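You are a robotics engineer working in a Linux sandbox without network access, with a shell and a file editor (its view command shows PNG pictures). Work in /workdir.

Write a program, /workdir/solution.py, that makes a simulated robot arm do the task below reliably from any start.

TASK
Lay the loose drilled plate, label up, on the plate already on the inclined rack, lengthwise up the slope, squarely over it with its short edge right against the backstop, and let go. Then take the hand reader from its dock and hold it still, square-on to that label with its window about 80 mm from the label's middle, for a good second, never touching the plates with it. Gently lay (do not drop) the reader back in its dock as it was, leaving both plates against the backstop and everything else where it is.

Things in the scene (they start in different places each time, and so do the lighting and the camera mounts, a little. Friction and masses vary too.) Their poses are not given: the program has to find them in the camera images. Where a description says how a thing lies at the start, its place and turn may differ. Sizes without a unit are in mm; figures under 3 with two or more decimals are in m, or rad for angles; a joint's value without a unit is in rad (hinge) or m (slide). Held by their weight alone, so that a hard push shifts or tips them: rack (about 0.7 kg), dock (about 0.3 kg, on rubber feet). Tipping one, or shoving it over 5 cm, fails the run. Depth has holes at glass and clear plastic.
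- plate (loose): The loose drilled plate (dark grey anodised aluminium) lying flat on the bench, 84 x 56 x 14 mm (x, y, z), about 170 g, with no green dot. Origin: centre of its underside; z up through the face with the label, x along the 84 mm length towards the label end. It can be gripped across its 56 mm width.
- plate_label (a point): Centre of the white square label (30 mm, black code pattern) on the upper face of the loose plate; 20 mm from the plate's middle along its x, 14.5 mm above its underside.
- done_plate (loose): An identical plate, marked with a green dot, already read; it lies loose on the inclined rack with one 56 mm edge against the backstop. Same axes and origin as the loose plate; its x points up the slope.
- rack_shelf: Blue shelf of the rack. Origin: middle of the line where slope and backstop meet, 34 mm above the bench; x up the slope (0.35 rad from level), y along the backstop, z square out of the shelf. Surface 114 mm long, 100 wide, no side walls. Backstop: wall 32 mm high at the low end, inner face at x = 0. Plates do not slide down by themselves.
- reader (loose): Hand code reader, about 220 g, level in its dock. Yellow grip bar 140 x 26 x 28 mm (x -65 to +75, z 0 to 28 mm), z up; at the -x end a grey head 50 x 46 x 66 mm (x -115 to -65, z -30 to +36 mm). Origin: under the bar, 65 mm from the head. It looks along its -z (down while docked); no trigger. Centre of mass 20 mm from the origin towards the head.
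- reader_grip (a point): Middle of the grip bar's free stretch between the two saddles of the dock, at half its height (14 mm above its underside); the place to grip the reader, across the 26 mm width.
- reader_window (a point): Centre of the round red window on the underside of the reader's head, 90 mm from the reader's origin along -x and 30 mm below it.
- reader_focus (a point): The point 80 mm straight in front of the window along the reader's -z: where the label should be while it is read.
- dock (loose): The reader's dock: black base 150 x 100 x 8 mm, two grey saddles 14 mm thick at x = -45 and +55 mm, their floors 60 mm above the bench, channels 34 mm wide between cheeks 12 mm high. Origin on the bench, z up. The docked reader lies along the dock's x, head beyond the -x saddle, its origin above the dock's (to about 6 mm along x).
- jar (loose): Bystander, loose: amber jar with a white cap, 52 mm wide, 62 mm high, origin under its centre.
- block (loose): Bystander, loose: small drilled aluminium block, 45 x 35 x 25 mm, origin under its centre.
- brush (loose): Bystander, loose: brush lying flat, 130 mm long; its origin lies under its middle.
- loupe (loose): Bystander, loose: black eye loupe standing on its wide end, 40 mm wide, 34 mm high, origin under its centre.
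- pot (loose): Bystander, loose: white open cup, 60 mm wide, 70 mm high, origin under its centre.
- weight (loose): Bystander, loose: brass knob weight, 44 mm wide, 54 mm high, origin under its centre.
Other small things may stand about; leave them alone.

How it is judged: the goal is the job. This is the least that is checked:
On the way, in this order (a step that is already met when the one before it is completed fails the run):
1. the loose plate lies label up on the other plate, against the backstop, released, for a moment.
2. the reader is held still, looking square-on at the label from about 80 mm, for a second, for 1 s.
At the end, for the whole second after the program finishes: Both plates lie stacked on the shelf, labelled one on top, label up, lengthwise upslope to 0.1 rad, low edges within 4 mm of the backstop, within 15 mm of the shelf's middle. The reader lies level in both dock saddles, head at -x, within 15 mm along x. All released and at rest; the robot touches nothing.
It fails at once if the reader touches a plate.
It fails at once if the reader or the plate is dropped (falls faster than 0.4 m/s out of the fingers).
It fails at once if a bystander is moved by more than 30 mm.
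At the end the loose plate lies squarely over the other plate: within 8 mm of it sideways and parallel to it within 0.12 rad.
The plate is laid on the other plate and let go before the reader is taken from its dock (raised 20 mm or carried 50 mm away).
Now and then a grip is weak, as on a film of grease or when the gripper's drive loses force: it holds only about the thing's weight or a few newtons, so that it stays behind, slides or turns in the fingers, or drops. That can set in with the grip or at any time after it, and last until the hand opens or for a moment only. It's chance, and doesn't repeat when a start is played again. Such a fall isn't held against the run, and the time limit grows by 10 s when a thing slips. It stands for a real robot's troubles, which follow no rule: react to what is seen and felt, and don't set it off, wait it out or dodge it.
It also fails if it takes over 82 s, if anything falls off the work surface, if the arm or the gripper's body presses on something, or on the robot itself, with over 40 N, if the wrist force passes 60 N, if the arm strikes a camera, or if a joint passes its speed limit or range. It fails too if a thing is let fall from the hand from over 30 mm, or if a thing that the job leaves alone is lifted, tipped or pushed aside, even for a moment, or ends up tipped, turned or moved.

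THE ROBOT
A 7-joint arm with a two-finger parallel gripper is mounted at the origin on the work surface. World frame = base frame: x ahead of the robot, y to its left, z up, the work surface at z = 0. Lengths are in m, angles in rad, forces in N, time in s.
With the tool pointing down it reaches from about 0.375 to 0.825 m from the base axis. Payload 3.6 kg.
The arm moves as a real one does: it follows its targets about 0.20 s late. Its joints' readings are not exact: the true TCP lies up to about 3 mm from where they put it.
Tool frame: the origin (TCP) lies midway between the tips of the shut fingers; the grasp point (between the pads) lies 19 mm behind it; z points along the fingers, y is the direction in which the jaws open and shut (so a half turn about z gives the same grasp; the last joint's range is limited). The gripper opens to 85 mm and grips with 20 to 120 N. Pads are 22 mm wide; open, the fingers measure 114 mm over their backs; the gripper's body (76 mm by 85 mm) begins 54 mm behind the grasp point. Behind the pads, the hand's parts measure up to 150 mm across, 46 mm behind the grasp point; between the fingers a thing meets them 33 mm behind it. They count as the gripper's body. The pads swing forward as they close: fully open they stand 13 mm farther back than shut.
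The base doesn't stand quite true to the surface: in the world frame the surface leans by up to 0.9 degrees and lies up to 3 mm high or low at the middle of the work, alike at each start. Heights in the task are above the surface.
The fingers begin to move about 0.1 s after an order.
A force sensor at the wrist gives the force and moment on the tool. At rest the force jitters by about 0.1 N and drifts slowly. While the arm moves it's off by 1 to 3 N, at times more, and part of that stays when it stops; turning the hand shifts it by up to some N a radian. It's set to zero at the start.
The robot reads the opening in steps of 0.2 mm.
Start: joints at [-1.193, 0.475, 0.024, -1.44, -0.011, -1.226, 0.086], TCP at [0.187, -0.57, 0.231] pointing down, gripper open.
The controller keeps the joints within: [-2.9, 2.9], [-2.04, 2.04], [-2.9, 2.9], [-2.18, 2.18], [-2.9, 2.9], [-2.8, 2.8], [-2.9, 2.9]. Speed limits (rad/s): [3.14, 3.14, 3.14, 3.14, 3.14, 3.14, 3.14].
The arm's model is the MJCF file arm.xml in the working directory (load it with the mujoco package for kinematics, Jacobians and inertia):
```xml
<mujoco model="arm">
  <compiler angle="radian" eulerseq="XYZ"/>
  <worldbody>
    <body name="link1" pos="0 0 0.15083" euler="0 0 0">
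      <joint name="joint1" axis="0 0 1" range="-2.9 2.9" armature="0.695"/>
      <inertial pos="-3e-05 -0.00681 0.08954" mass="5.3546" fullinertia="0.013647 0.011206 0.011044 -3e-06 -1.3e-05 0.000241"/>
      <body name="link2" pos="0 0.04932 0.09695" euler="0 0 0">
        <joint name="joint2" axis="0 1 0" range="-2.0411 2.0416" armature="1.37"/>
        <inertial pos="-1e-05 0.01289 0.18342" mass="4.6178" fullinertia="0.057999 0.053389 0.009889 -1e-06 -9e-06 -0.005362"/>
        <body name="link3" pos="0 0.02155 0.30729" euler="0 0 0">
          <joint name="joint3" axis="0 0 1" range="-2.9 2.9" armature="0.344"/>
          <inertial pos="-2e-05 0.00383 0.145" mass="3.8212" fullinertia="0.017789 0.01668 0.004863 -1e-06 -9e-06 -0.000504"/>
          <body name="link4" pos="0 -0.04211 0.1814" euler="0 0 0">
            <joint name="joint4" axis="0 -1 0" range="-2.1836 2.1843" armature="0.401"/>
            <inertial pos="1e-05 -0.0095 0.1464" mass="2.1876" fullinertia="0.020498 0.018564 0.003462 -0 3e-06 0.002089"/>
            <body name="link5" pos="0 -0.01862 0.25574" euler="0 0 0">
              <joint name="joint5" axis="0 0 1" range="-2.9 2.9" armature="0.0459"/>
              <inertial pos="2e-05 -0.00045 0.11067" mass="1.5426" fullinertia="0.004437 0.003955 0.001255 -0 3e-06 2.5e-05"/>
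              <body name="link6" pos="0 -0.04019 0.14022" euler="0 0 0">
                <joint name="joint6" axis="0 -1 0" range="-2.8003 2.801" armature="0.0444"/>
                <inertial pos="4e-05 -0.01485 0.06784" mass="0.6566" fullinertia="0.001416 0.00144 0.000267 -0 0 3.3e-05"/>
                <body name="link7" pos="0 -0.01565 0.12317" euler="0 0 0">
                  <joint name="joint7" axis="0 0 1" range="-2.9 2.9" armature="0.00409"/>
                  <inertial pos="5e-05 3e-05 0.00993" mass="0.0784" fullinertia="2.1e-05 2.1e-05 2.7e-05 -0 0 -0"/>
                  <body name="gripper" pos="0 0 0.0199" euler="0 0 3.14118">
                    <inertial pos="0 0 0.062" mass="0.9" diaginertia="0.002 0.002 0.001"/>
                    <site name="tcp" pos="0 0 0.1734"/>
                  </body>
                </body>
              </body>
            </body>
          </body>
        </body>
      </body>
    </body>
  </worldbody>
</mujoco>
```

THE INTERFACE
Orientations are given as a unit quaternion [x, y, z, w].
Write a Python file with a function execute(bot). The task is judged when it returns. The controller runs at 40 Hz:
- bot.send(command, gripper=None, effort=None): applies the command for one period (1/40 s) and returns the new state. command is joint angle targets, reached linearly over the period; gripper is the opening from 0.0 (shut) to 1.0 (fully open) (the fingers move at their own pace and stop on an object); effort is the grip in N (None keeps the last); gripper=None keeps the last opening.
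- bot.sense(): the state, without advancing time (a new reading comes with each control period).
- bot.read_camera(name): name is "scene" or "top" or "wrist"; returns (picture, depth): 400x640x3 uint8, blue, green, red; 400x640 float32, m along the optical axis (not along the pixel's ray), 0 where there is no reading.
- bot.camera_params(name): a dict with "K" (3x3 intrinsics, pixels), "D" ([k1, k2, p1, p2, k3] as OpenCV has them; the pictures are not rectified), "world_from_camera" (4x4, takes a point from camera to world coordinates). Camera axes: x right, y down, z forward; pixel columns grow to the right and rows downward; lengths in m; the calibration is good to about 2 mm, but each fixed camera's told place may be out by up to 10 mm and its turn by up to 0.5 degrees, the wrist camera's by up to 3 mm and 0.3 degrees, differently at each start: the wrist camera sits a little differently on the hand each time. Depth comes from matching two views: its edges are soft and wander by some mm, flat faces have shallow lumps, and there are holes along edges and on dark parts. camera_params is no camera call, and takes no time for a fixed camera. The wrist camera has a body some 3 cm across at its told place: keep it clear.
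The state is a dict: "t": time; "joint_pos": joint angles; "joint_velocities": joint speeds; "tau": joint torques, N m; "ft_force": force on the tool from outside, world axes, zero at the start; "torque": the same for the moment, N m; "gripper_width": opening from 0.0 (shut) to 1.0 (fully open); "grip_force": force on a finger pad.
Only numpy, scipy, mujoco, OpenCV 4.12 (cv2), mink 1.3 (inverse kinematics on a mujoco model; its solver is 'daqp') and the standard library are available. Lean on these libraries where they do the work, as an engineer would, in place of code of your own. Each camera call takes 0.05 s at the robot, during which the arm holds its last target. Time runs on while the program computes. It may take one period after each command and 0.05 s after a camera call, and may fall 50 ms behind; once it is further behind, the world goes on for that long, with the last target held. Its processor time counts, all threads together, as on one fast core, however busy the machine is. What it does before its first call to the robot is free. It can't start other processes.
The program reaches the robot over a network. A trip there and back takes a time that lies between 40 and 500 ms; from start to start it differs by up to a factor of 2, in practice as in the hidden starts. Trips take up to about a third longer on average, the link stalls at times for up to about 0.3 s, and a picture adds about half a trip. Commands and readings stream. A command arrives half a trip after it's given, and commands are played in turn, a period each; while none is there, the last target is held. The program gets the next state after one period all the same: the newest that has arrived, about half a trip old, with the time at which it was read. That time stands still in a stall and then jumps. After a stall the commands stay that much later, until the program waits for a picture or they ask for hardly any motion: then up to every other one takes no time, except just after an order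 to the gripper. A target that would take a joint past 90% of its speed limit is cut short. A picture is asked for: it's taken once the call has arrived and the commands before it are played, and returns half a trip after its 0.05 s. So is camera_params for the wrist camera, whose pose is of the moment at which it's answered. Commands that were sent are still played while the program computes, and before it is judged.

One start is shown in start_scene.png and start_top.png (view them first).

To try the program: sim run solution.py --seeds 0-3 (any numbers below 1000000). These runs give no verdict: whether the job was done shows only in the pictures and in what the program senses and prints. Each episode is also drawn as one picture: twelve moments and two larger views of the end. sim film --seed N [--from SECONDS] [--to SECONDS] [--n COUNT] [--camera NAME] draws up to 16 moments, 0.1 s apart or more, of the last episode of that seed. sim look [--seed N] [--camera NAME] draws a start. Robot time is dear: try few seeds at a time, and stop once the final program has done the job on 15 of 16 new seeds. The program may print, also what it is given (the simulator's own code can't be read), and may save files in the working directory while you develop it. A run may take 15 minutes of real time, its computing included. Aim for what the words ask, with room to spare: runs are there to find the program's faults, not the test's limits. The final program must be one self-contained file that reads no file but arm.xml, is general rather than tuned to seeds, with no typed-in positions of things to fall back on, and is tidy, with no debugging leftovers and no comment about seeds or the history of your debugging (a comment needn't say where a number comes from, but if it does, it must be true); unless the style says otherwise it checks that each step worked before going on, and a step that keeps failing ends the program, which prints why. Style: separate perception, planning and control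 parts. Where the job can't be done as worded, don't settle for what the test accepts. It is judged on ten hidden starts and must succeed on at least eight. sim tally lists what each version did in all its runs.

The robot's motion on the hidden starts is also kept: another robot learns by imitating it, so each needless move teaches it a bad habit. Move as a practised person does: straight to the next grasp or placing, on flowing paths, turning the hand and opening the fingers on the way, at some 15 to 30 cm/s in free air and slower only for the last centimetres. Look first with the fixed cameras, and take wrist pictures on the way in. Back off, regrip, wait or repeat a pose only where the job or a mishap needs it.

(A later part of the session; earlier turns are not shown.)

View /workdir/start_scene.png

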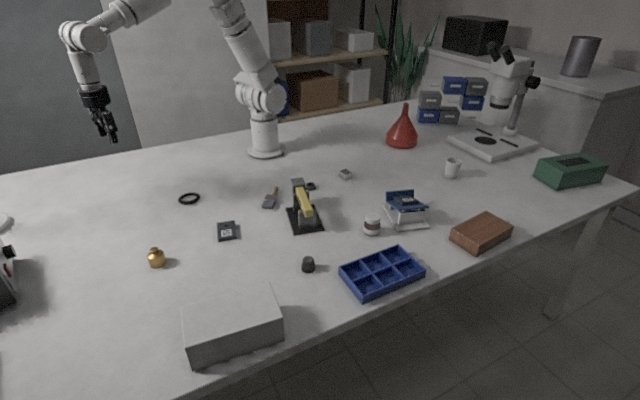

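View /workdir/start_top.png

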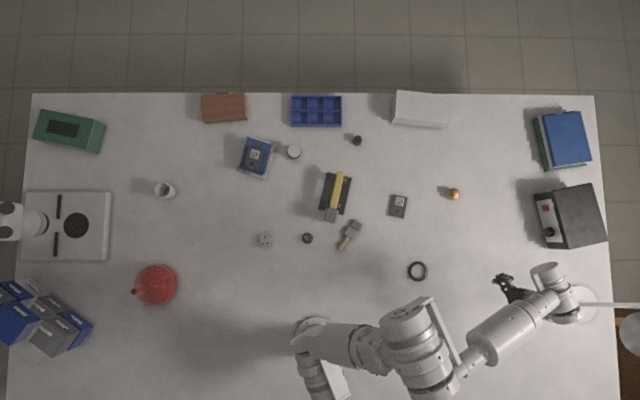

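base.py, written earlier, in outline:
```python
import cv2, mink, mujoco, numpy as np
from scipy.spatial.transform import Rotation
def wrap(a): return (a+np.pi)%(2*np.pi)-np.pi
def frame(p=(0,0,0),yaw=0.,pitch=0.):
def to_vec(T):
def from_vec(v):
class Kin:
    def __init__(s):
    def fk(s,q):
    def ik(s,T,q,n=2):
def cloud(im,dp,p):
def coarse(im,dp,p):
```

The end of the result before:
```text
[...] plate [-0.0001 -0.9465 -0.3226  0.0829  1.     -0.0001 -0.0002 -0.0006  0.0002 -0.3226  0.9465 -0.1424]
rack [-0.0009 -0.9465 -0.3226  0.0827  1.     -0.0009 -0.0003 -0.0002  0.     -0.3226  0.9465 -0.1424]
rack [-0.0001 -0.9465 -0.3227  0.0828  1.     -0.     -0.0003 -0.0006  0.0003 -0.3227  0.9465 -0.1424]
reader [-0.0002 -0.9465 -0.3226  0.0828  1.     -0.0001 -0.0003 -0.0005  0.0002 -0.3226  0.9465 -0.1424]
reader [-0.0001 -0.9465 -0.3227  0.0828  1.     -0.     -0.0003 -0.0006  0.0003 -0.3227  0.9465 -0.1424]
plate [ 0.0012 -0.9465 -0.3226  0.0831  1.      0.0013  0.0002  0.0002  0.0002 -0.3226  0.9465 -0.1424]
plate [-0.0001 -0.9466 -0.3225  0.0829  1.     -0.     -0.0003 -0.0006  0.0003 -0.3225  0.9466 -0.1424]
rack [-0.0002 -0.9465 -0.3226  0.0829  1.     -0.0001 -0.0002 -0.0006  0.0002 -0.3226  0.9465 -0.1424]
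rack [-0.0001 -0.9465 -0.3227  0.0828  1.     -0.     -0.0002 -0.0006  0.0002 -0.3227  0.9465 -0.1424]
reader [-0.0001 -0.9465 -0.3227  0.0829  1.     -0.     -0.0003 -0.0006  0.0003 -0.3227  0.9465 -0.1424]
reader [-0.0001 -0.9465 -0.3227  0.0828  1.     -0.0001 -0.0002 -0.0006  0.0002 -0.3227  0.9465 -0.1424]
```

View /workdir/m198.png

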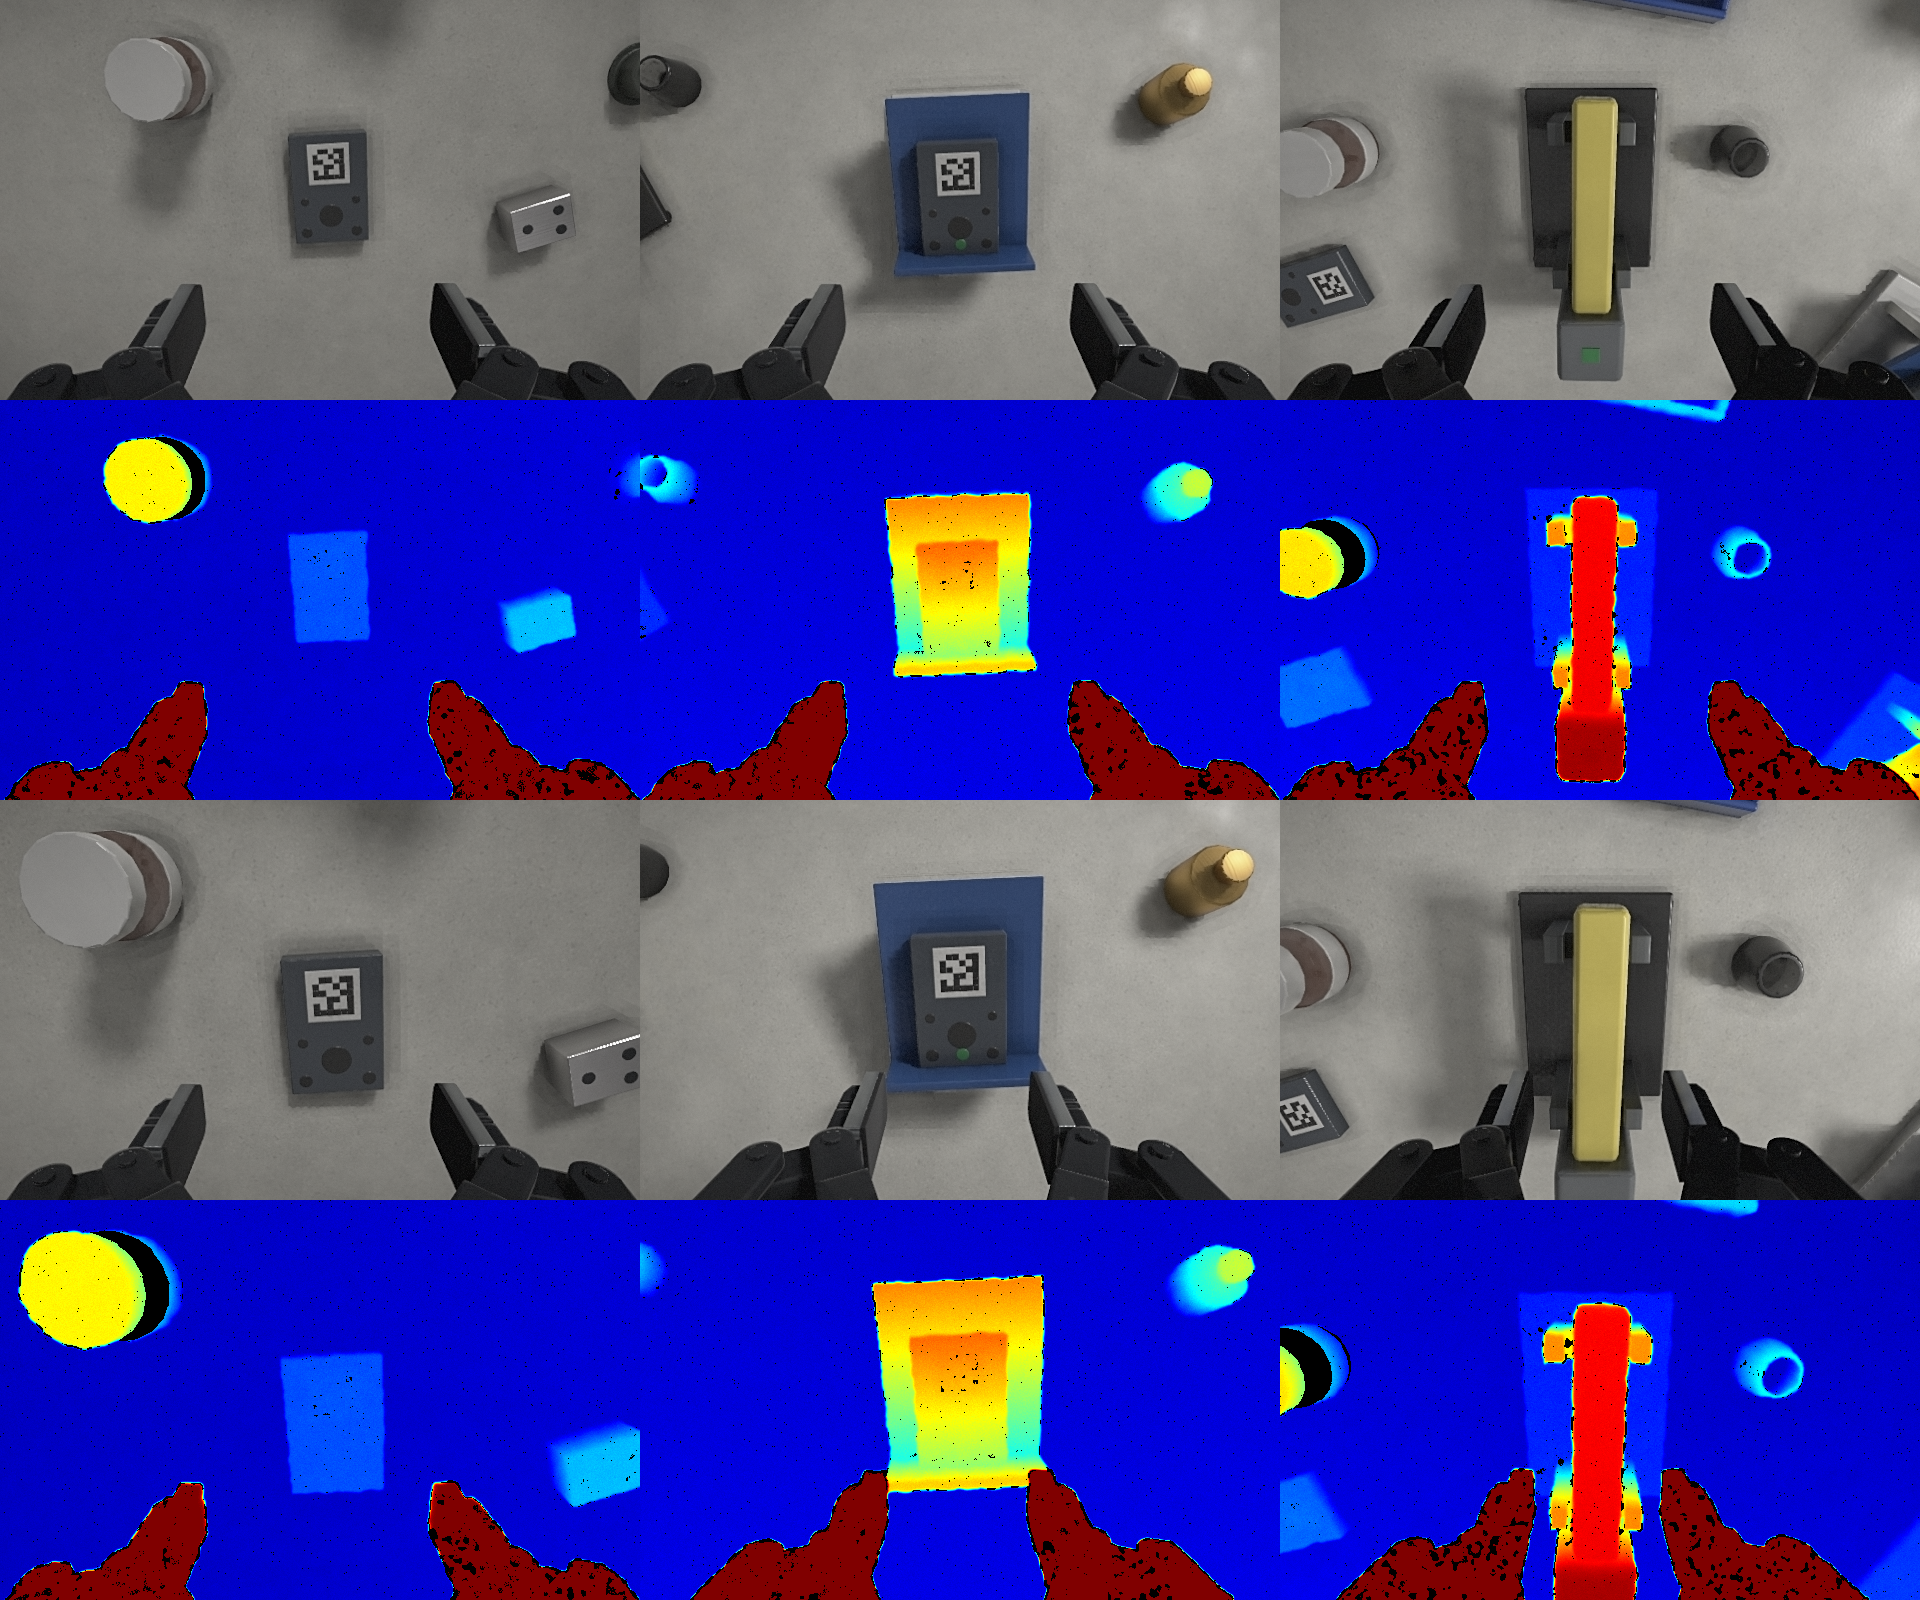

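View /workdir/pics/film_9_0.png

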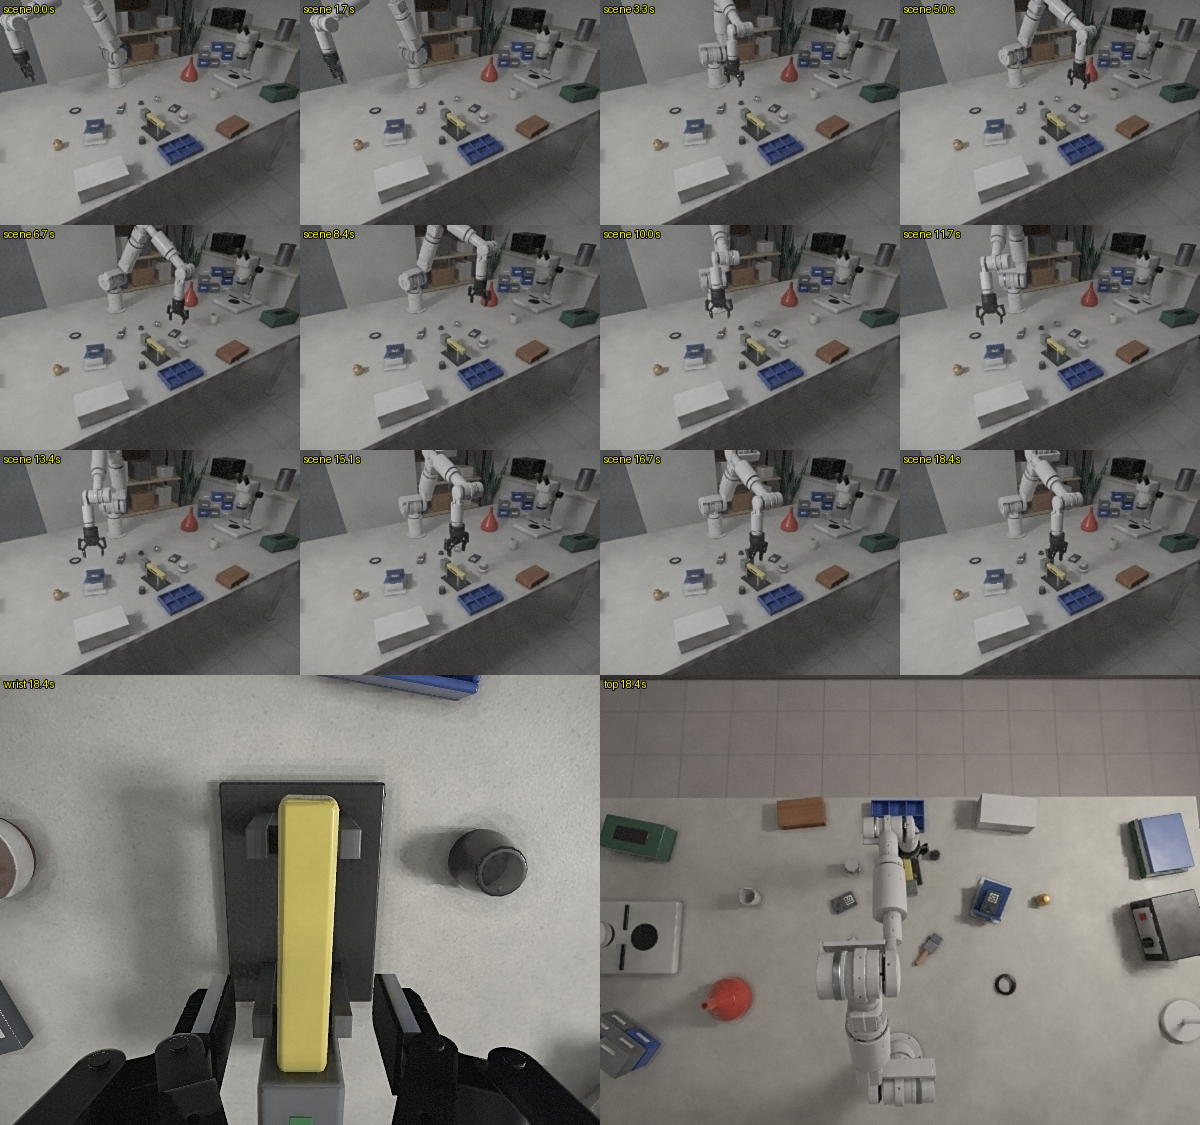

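```bash
cd /workdir; cat > a3.py <<'E'
from base import *
import pickle,sys
np.set_printoptions(precision=2,suppress=True,linewidth=160)
k=Kin()
def plane(P,dp):
    Q=P[(dp>0)&(abs(P[...,2])<.012)][::7];c0=Q.mean(0);A=np.c_[Q[:,:2]-c0[:2],np.ones(len(Q))];m=np.ones(len(Q),bool)
    for t in(.004,.002,.0015,.0015):
        c=np.linalg.lstsq(A[m],Q[m,2],rcond=None)[0];m=abs(A@c-Q[:,2])<t
    return c0[:2],c*1e3,(A@c-Q[:,2])[m].std()*1e3
for nm in ('198','423','-310'):
    d=pickle.load(open(f'data/p1_{nm}.pkl','rb'))
    for name,im,dp,p,s in d['pics']: print(nm,name,*plane(cloud(im,dp,p),dp))
crops=[]
for n in range(6):
    d=pickle.load(open(f'data/p0_{n}.pkl','rb'));im,dp,p=d['wrist']
    P=cloud(im,dp,p);T=k.fk(d['s']['joint_pos']);Q=(P-T[:3,3])@T[:3,:3]*1e3
    o=[]
    for sg in(-1,1):
        F=Q[(dp>0)&(Q[...,2]<0)&(Q[...,2]>-45)&(sg*Q[...,1]>30)&(sg*Q[...,1]<52)]
        o+=[np.median(sg*F[(abs(F[:,0])<6)&(F[:,2]<-20),1]),np.median(F[(sg*F[:,1]>45)&(F[:,2]<-20)&(F[:,0]>5),0]),np.percentile(F[F[:,0]>5,2],98)]
    print(*plane(P,dp),np.array(o))
    crops.append(cv2.resize(np.hstack([im[270:400,130:230],im[270:400,410:510]]),None,fx=3,fy=3,interpolation=cv2.INTER_CUBIC))
cv2.imwrite('m.png',cv2.convertScaleAbs(np.vstack([np.hstack(crops[:3]),np.hstack(crops[3:])]),alpha=1.8))
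E
python a3.py
```

View /workdir/m.png

View /workdir/m-310.png

```text
198 start [ 0.17 -0.54] [1.07 3.73 3.77] 0.6798549357207729
198 plate [0.54 0.21] [-5.4  -1.18 -1.36] 0.6446417804564782
198 plate [0.55 0.19] [-5.36 -1.54 -1.64] 0.6101571083296139
198 rack [ 0.54 -0.33] [-7.07  2.7   0.02] 0.6620727128476179
198 rack [ 0.55 -0.33] [-7.57  2.6  -0.14] 0.6358848326591316
198 reader [ 0.67 -0.05] [-11.53   1.71  -0.85] 0.6505603441660308
198 reader [ 0.69 -0.04] [-11.03   1.82  -1.23] 0.6315554855417319
423 start [ 0.17 -0.54] [-1.83  3.18  1.61] 0.6809412425504513
423 plate [0.49 0.43] [-6.59 -4.84 -4.25] 0.6388619430096757
423 plate [0.48 0.41] [-6.41 -5.24 -4.03] 0.6097544068678341
423 rack [ 0.63 -0.01] [-10.25  -2.96  -3.79] 0.6597352327356221
423 rack [ 0.63 -0.  ] [-10.36  -3.35  -3.64] 0.6454258984730475
423 reader [ 0.44 -0.29] [-8.56  1.19 -0.39] 0.6531765208831205
423 reader [ 0.46 -0.3 ] [-8.87  1.21 -0.49] 0.6328581404948773
-310 start [ 0.17 -0.54] [-4.9   0.69  2.2 ] 0.6748141864058814
-310 plate [ 0.65 -0.31] [-5.11  0.73 -1.01] 0.6403562636658995
-310 plate [ 0.63 -0.3 ] [-5.3   0.68 -1.21] 0.607237722601049
-310 rack [0.54 0.33] [-9.29 -9.28 -4.86] 0.6603354908265796
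-310 rack [0.55 0.33] [-9.1  -9.29 -4.79] 0.6419589093645054
-310 reader [0.6  0.07] [-10.18  -4.97  -2.39] 0.6546194614975972
-310 reader [0.62 0.07] [-10.3   -5.12  -2.68] 0.6307695102116122
[ 0.17 -0.54] [-1.86  3.14  1.6 ] 0.6799274389285003 [ 44.73   9.33 -17.98  40.89   8.58 -16.87]
[ 0.17 -0.54] [-0.92  3.59  2.69] 0.6755669133409575 [ 42.54  10.69 -17.53  42.9   10.75 -17.24]
[ 0.17 -0.54] [-4.93  0.74  2.19] 0.6776380557671318 [ 42.21   8.61 -17.08  42.94   8.4  -16.28]
[ 0.17 -0.54] [1.06 3.77 3.76] 0.6748364025236379 [ 41.44   9.26 -18.57  43.65   9.5  -17.63]
[ 0.17 -0.54] [-1.99  3.31  0.19] 0.6785632523194743 [ 42.52  11.13 -14.18  42.8   11.29 -14.69]
[ 0.17 -0.54] [-3.01  1.04  0.28] 0.683354509848597 [ 41.93  12.49 -13.88  43.33  12.46 -14.41]
```

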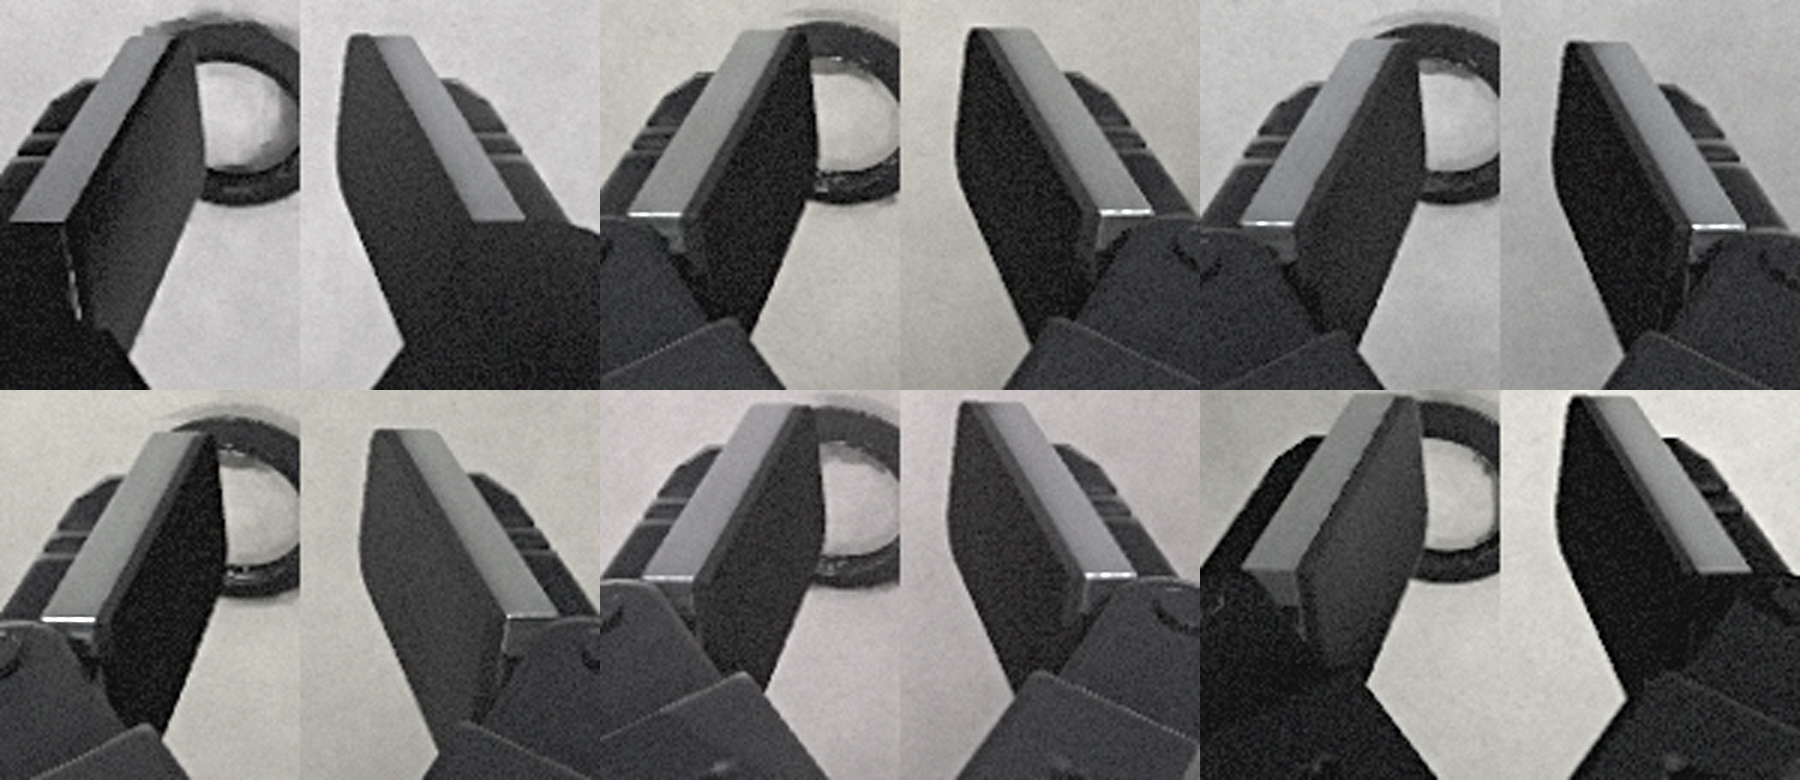

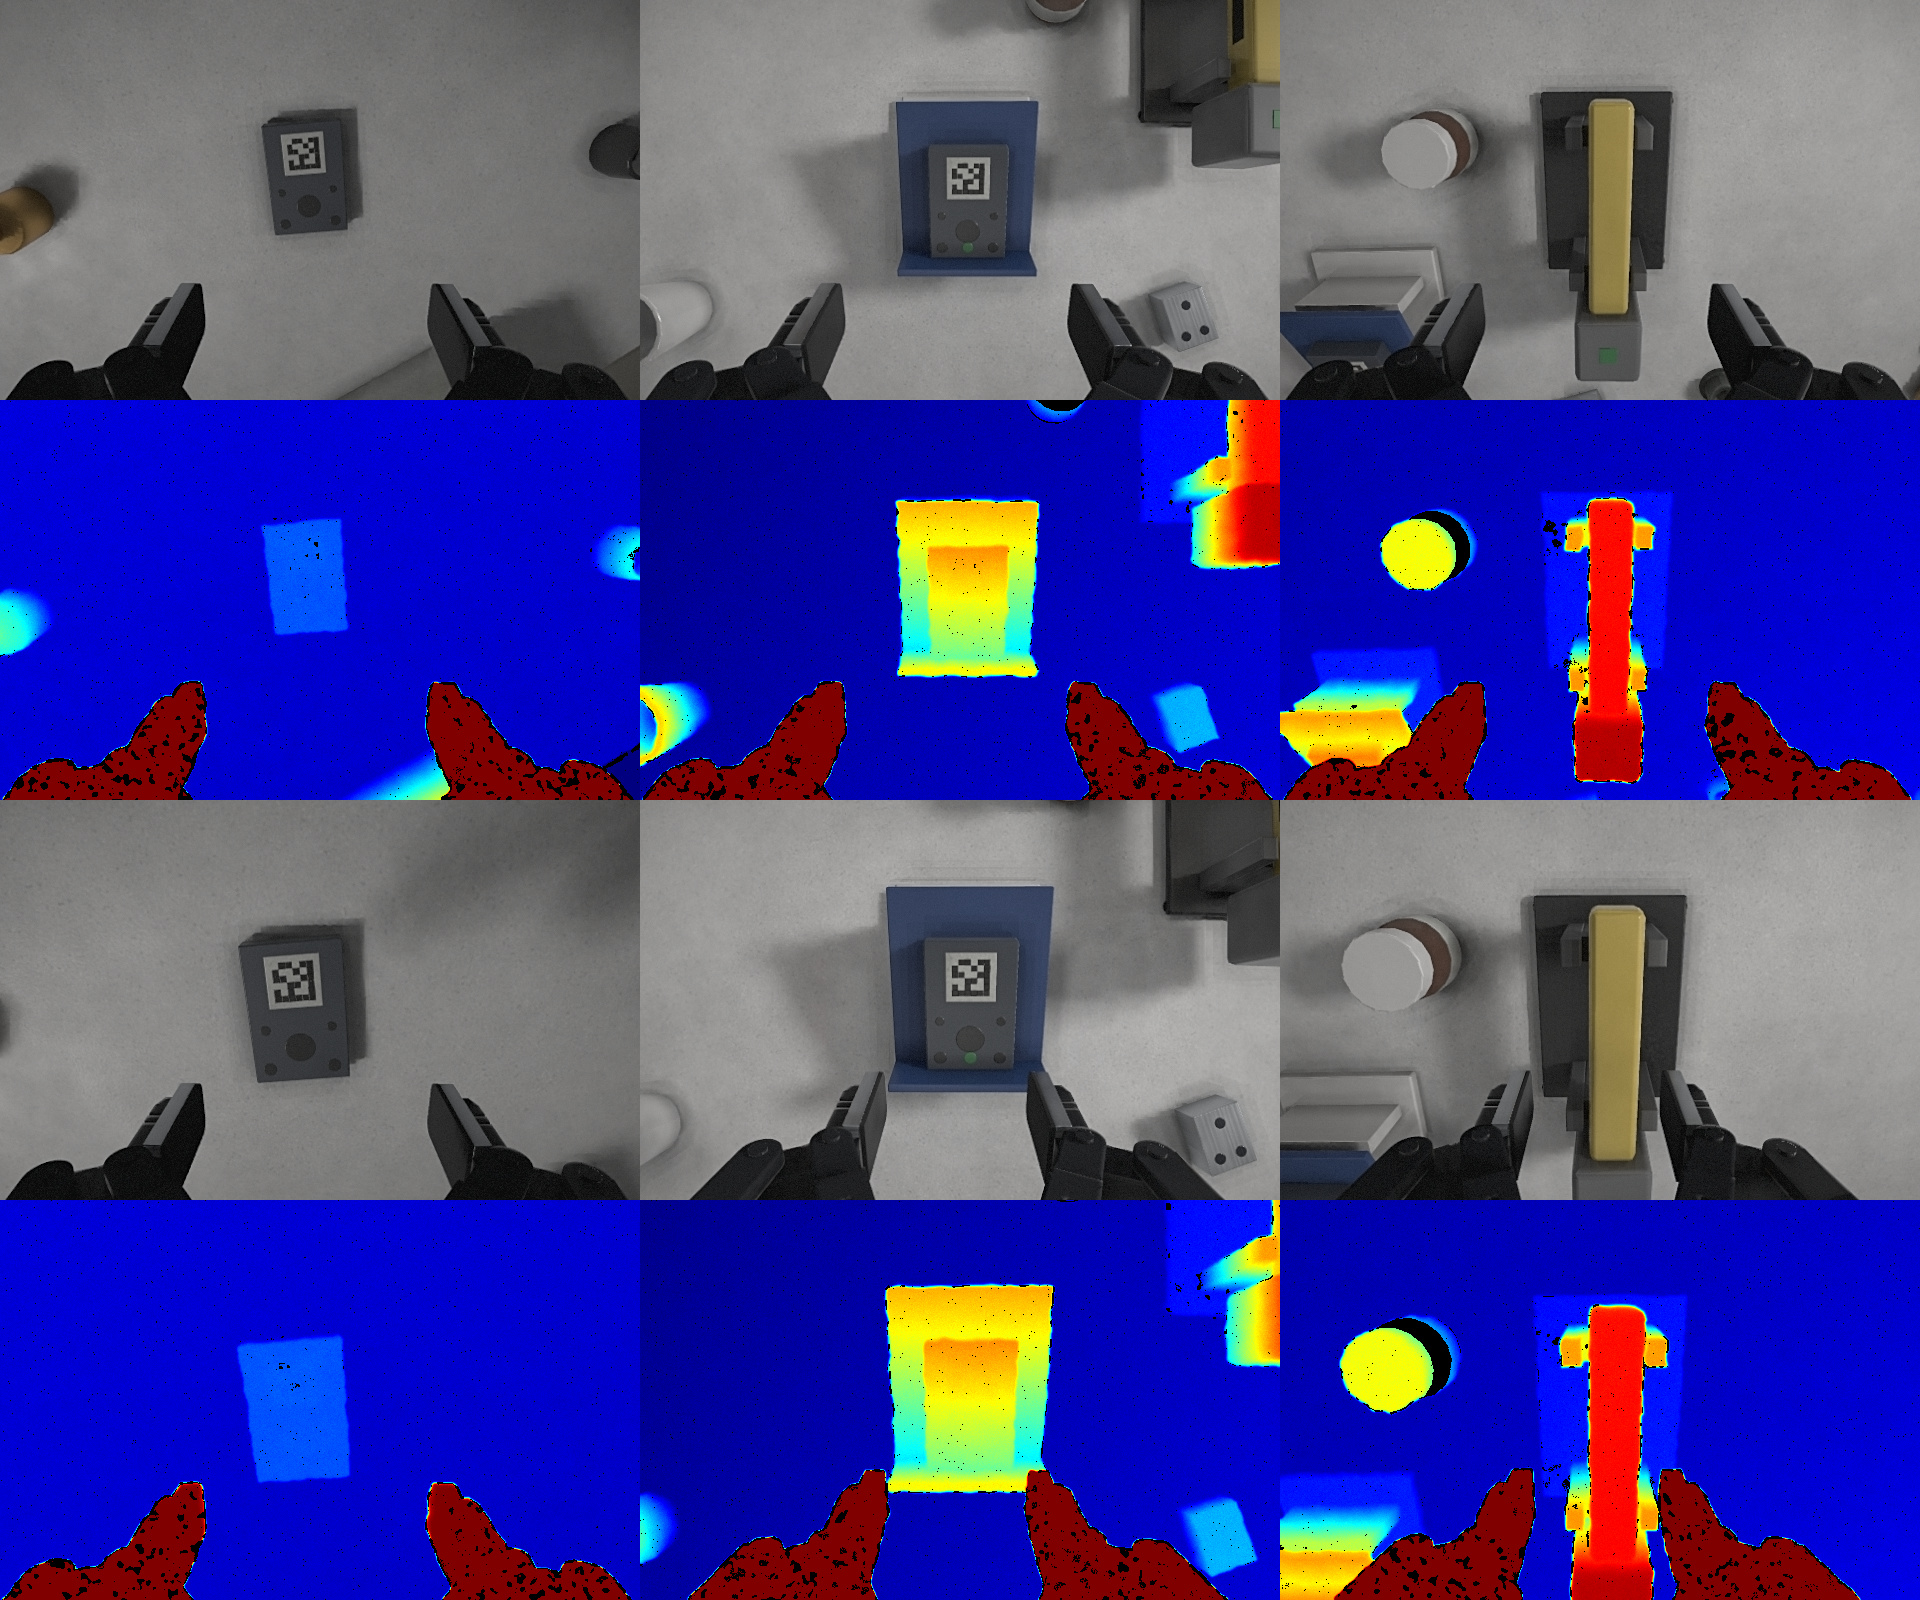

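```bash
cd /workdir; cat base.py > probe2.py; cat >> probe2.py <<'E'
import pickle,time
def execute(bot):
    k=Kin();log=[];pics=[]
    st={'q':np.array(bot.sense()['joint_pos'])};st['v']=to_vec(k.fk(st['q']));st['p']=st['q'].copy()
    def send(g=None):
        s=bot.send(st['q']+(st['q']-st['p'])*4,g);st['p']=st['q'].copy();log.append((st['q'].copy(),s));return s
    def go(v1,T,g=None):
        v0=st['v'];n=int(T/DT)
        for i in range(1,n+1):
            u=i/n;s=u**3*(10-15*u+6*u*u);st['q']=k.ik(from_vec(v0+s*(v1-v0)),st['q']);send(g)
        st['v']=v1
        for i in range(20): send()
    def pic(name):
        im,dp=bot.read_camera('wrist');s=bot.sense();pics.append((name,im,dp,bot.camera_params('wrist'),s))
    pic('s');v=st['v'].copy();v[2]=.08;go(v.copy(),1.);pic('h')
    v[2]=.004;go(v.copy(),1.,.66)
    f0=np.mean([s['ft_force'] for q,s in log[-8:]],0)
    for i in range(120):
        v[2]-=.005*DT;st['q']=k.ik(from_vec(v),st['q']);s=send()
        if s['ft_force'][2]-f0[2]>2: break
    for i in range(30): send()
    st['v']=v.copy();v[2]=.03;go(v,.6)
    pickle.dump(dict(log=log,pics=pics,f0=f0),open(f'/workdir/data/p2_{int(time.time()*1e6)%100000}.pkl','wb'))
E
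sim run probe2.py --seeds 0,4,5,1 | head -20
cat > a4.py <<'E'
from base import *
import pickle,glob
np.set_printoptions(precision=2,suppress=True,linewidth=160)
exec(open('a3.py').read().split('for nm')[0])
for n,f in enumerate(glob.glob('data/p2_*')):
    d=pickle.load(open(f,'rb'))
    for name,im,dp,p,s in d['pics']:
        P=cloud(im,dp,p);T=k.fk(s['joint_pos']);Q=(P-T[:3,3])@T[:3,:3]*1e3
        o=[]
        for sg in(-1,1):
            F=Q[(dp>0)&(Q[...,2]<0)&(Q[...,2]>-45)&(sg*Q[...,1]>30)&(sg*Q[...,1]<52)]
            o+=[np.median(sg*F[(abs(F[:,0])<6)&(F[:,2]<-20),1]),np.median(F[(sg*F[:,1]>45)&(F[:,2]<-20)&(F[:,0]>5),0]),np.percentile(F[F[:,0]>5,2],98)]
        c0,c,_=plane(P,dp);print(name,'table at tcp',round(c[2]+c[:2]@(T[:2,3]-c0),2),np.array(o))
    L=d['log'];z=np.array([(k.fk(q)[2,3]*1e3,k.fk(s['joint_pos'])[2,3]*1e3,s['ft_force'][2]-d['f0'][2]) for q,s in L])
    i=120+np.argmax(z[120:,2]>1);print('touch',z[i],'max',z[120:,2].max())
    if n==0: print(z[30:60:2]);print(z[i-10:i+50:2])
E
python a4.py
```

```text
seed 0: ran (8.32 s)
  peaks (forces smoothed over 0.04 s; joint_speed as a share of its limit): {'wrist_N': 11.26, 'joint_speed': 0.18}
seed 4: ran (8.55 s)
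  peaks (forces smoothed over 0.04 s; joint_speed as a share of its limit): {'wrist_N': 18.48, 'joint_speed': 0.18}
seed 5: ran (8.26 s)
  peaks (forces smoothed over 0.04 s; joint_speed as a share of its limit): {'wrist_N': 11.53, 'joint_speed': 0.19}
seed 1: ran (8.11 s)
  peaks (forces smoothed over 0.04 s; joint_speed as a share of its limit): {'wrist_N': 10.34, 'joint_speed': 0.19}
seed 0 drawn, picture: /workdir/pics/film_13_0.png
seed 1 drawn, picture: /workdir/pics/film_13_1.png
seed 4 drawn, picture: /workdir/pics/film_13_4.png
seed 5 drawn, picture: /workdir/pics/film_13_5.png
4 run
s table at tcp 3.7 [ 41.54   9.18 -17.89  43.66   9.4  -17.82]
h table at tcp 3.2 [ 41.47   9.13 -17.47  43.73   9.35 -17.44]
touch [-2.87 -1.67  2.63] max 11.016554461109276
[[ 91.91 153.19   0.46]
 [ 86.11 135.03  -0.27]
 [ 82.42 120.21  -0.79]
 [ 80.57 110.73  -0.45]
 [ 80.02 104.02  -0.42]
 [ 80.    92.2   -1.26]
 [ 80.    87.62  -1.21]
 [ 80.    83.61  -0.98]
 [ 80.    82.47  -0.5 ]
 [ 80.    81.78  -0.13]
 [ 80.    81.42   0.18]
 [ 80.    81.19   0.14]
 [ 80.    80.99  -0.06]
 [ 80.    80.8   -0.25]
 [ 80.    80.68  -0.23]]
[[-1.62 -0.48 -0.14]
 [-1.87 -0.73 -0.06]
 [-2.12 -0.94  0.08]
 [-2.37 -1.19  0.03]
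 [-2.62 -1.48 -0.16]
 [-2.87 -1.67  2.63]
 [-2.87 -1.7   4.61]
 [-2.87 -1.73  7.  ]
 [-2.87 -1.75  8.85]
 [-2.87 -1.78 10.74]
 [-2.87 -1.78 10.64]
 [-2.87 -1.78 10.74]
 [-2.87 -1.78 10.71]
 [-2.87 -1.78 10.91]
 [-2.87 -1.78 10.59]
 [-2.87 -1.78 10.77]
 [-2.87 -1.78 10.91]
 [-2.87 -1.79 10.89]
 [-2.87 -1.78 10.61]
 [-2.87 -1.79 10.94]
 [-2.87 -1.78 10.69]
 [-2.69 -1.78 10.8 ]
 [-1.57 -1.79 10.75]
 [ 0.92 -1.78 10.81]
 [ 4.75 -1.78 10.78]
 [ 9.59 -1.78 10.82]
 [14.9  -1.78 10.86]
 [20.05 -1.6   0.03]
 [24.45  0.09 -0.87]
 [27.63  1.79 -0.51]]
s table at tcp 1.51 [ 44.81   9.3  -17.33  40.91   8.8  -16.63]
h table at tcp 1.8 [ 44.7    9.26 -16.36  40.95   8.79 -16.23]
touch [-2.75 -1.66  2.82] max 10.206858663172348
s table at tcp 0.27 [ 41.85  12.56 -14.07  43.45  12.48 -13.98]
h table at tcp 0.25 [ 41.94  12.47 -13.44  43.32  12.37 -14.11]
touch [-2.75 -1.65  1.36] max 11.791068600758663
s table at tcp 0.1 [ 42.48  11.1  -13.74  42.8   11.39 -14.48]
h table at tcp -0.43 [ 42.42  11.23 -13.62  42.76  11.34 -13.23]
touch [-3.75 -1.67  2.92] max 17.680628373373143
```

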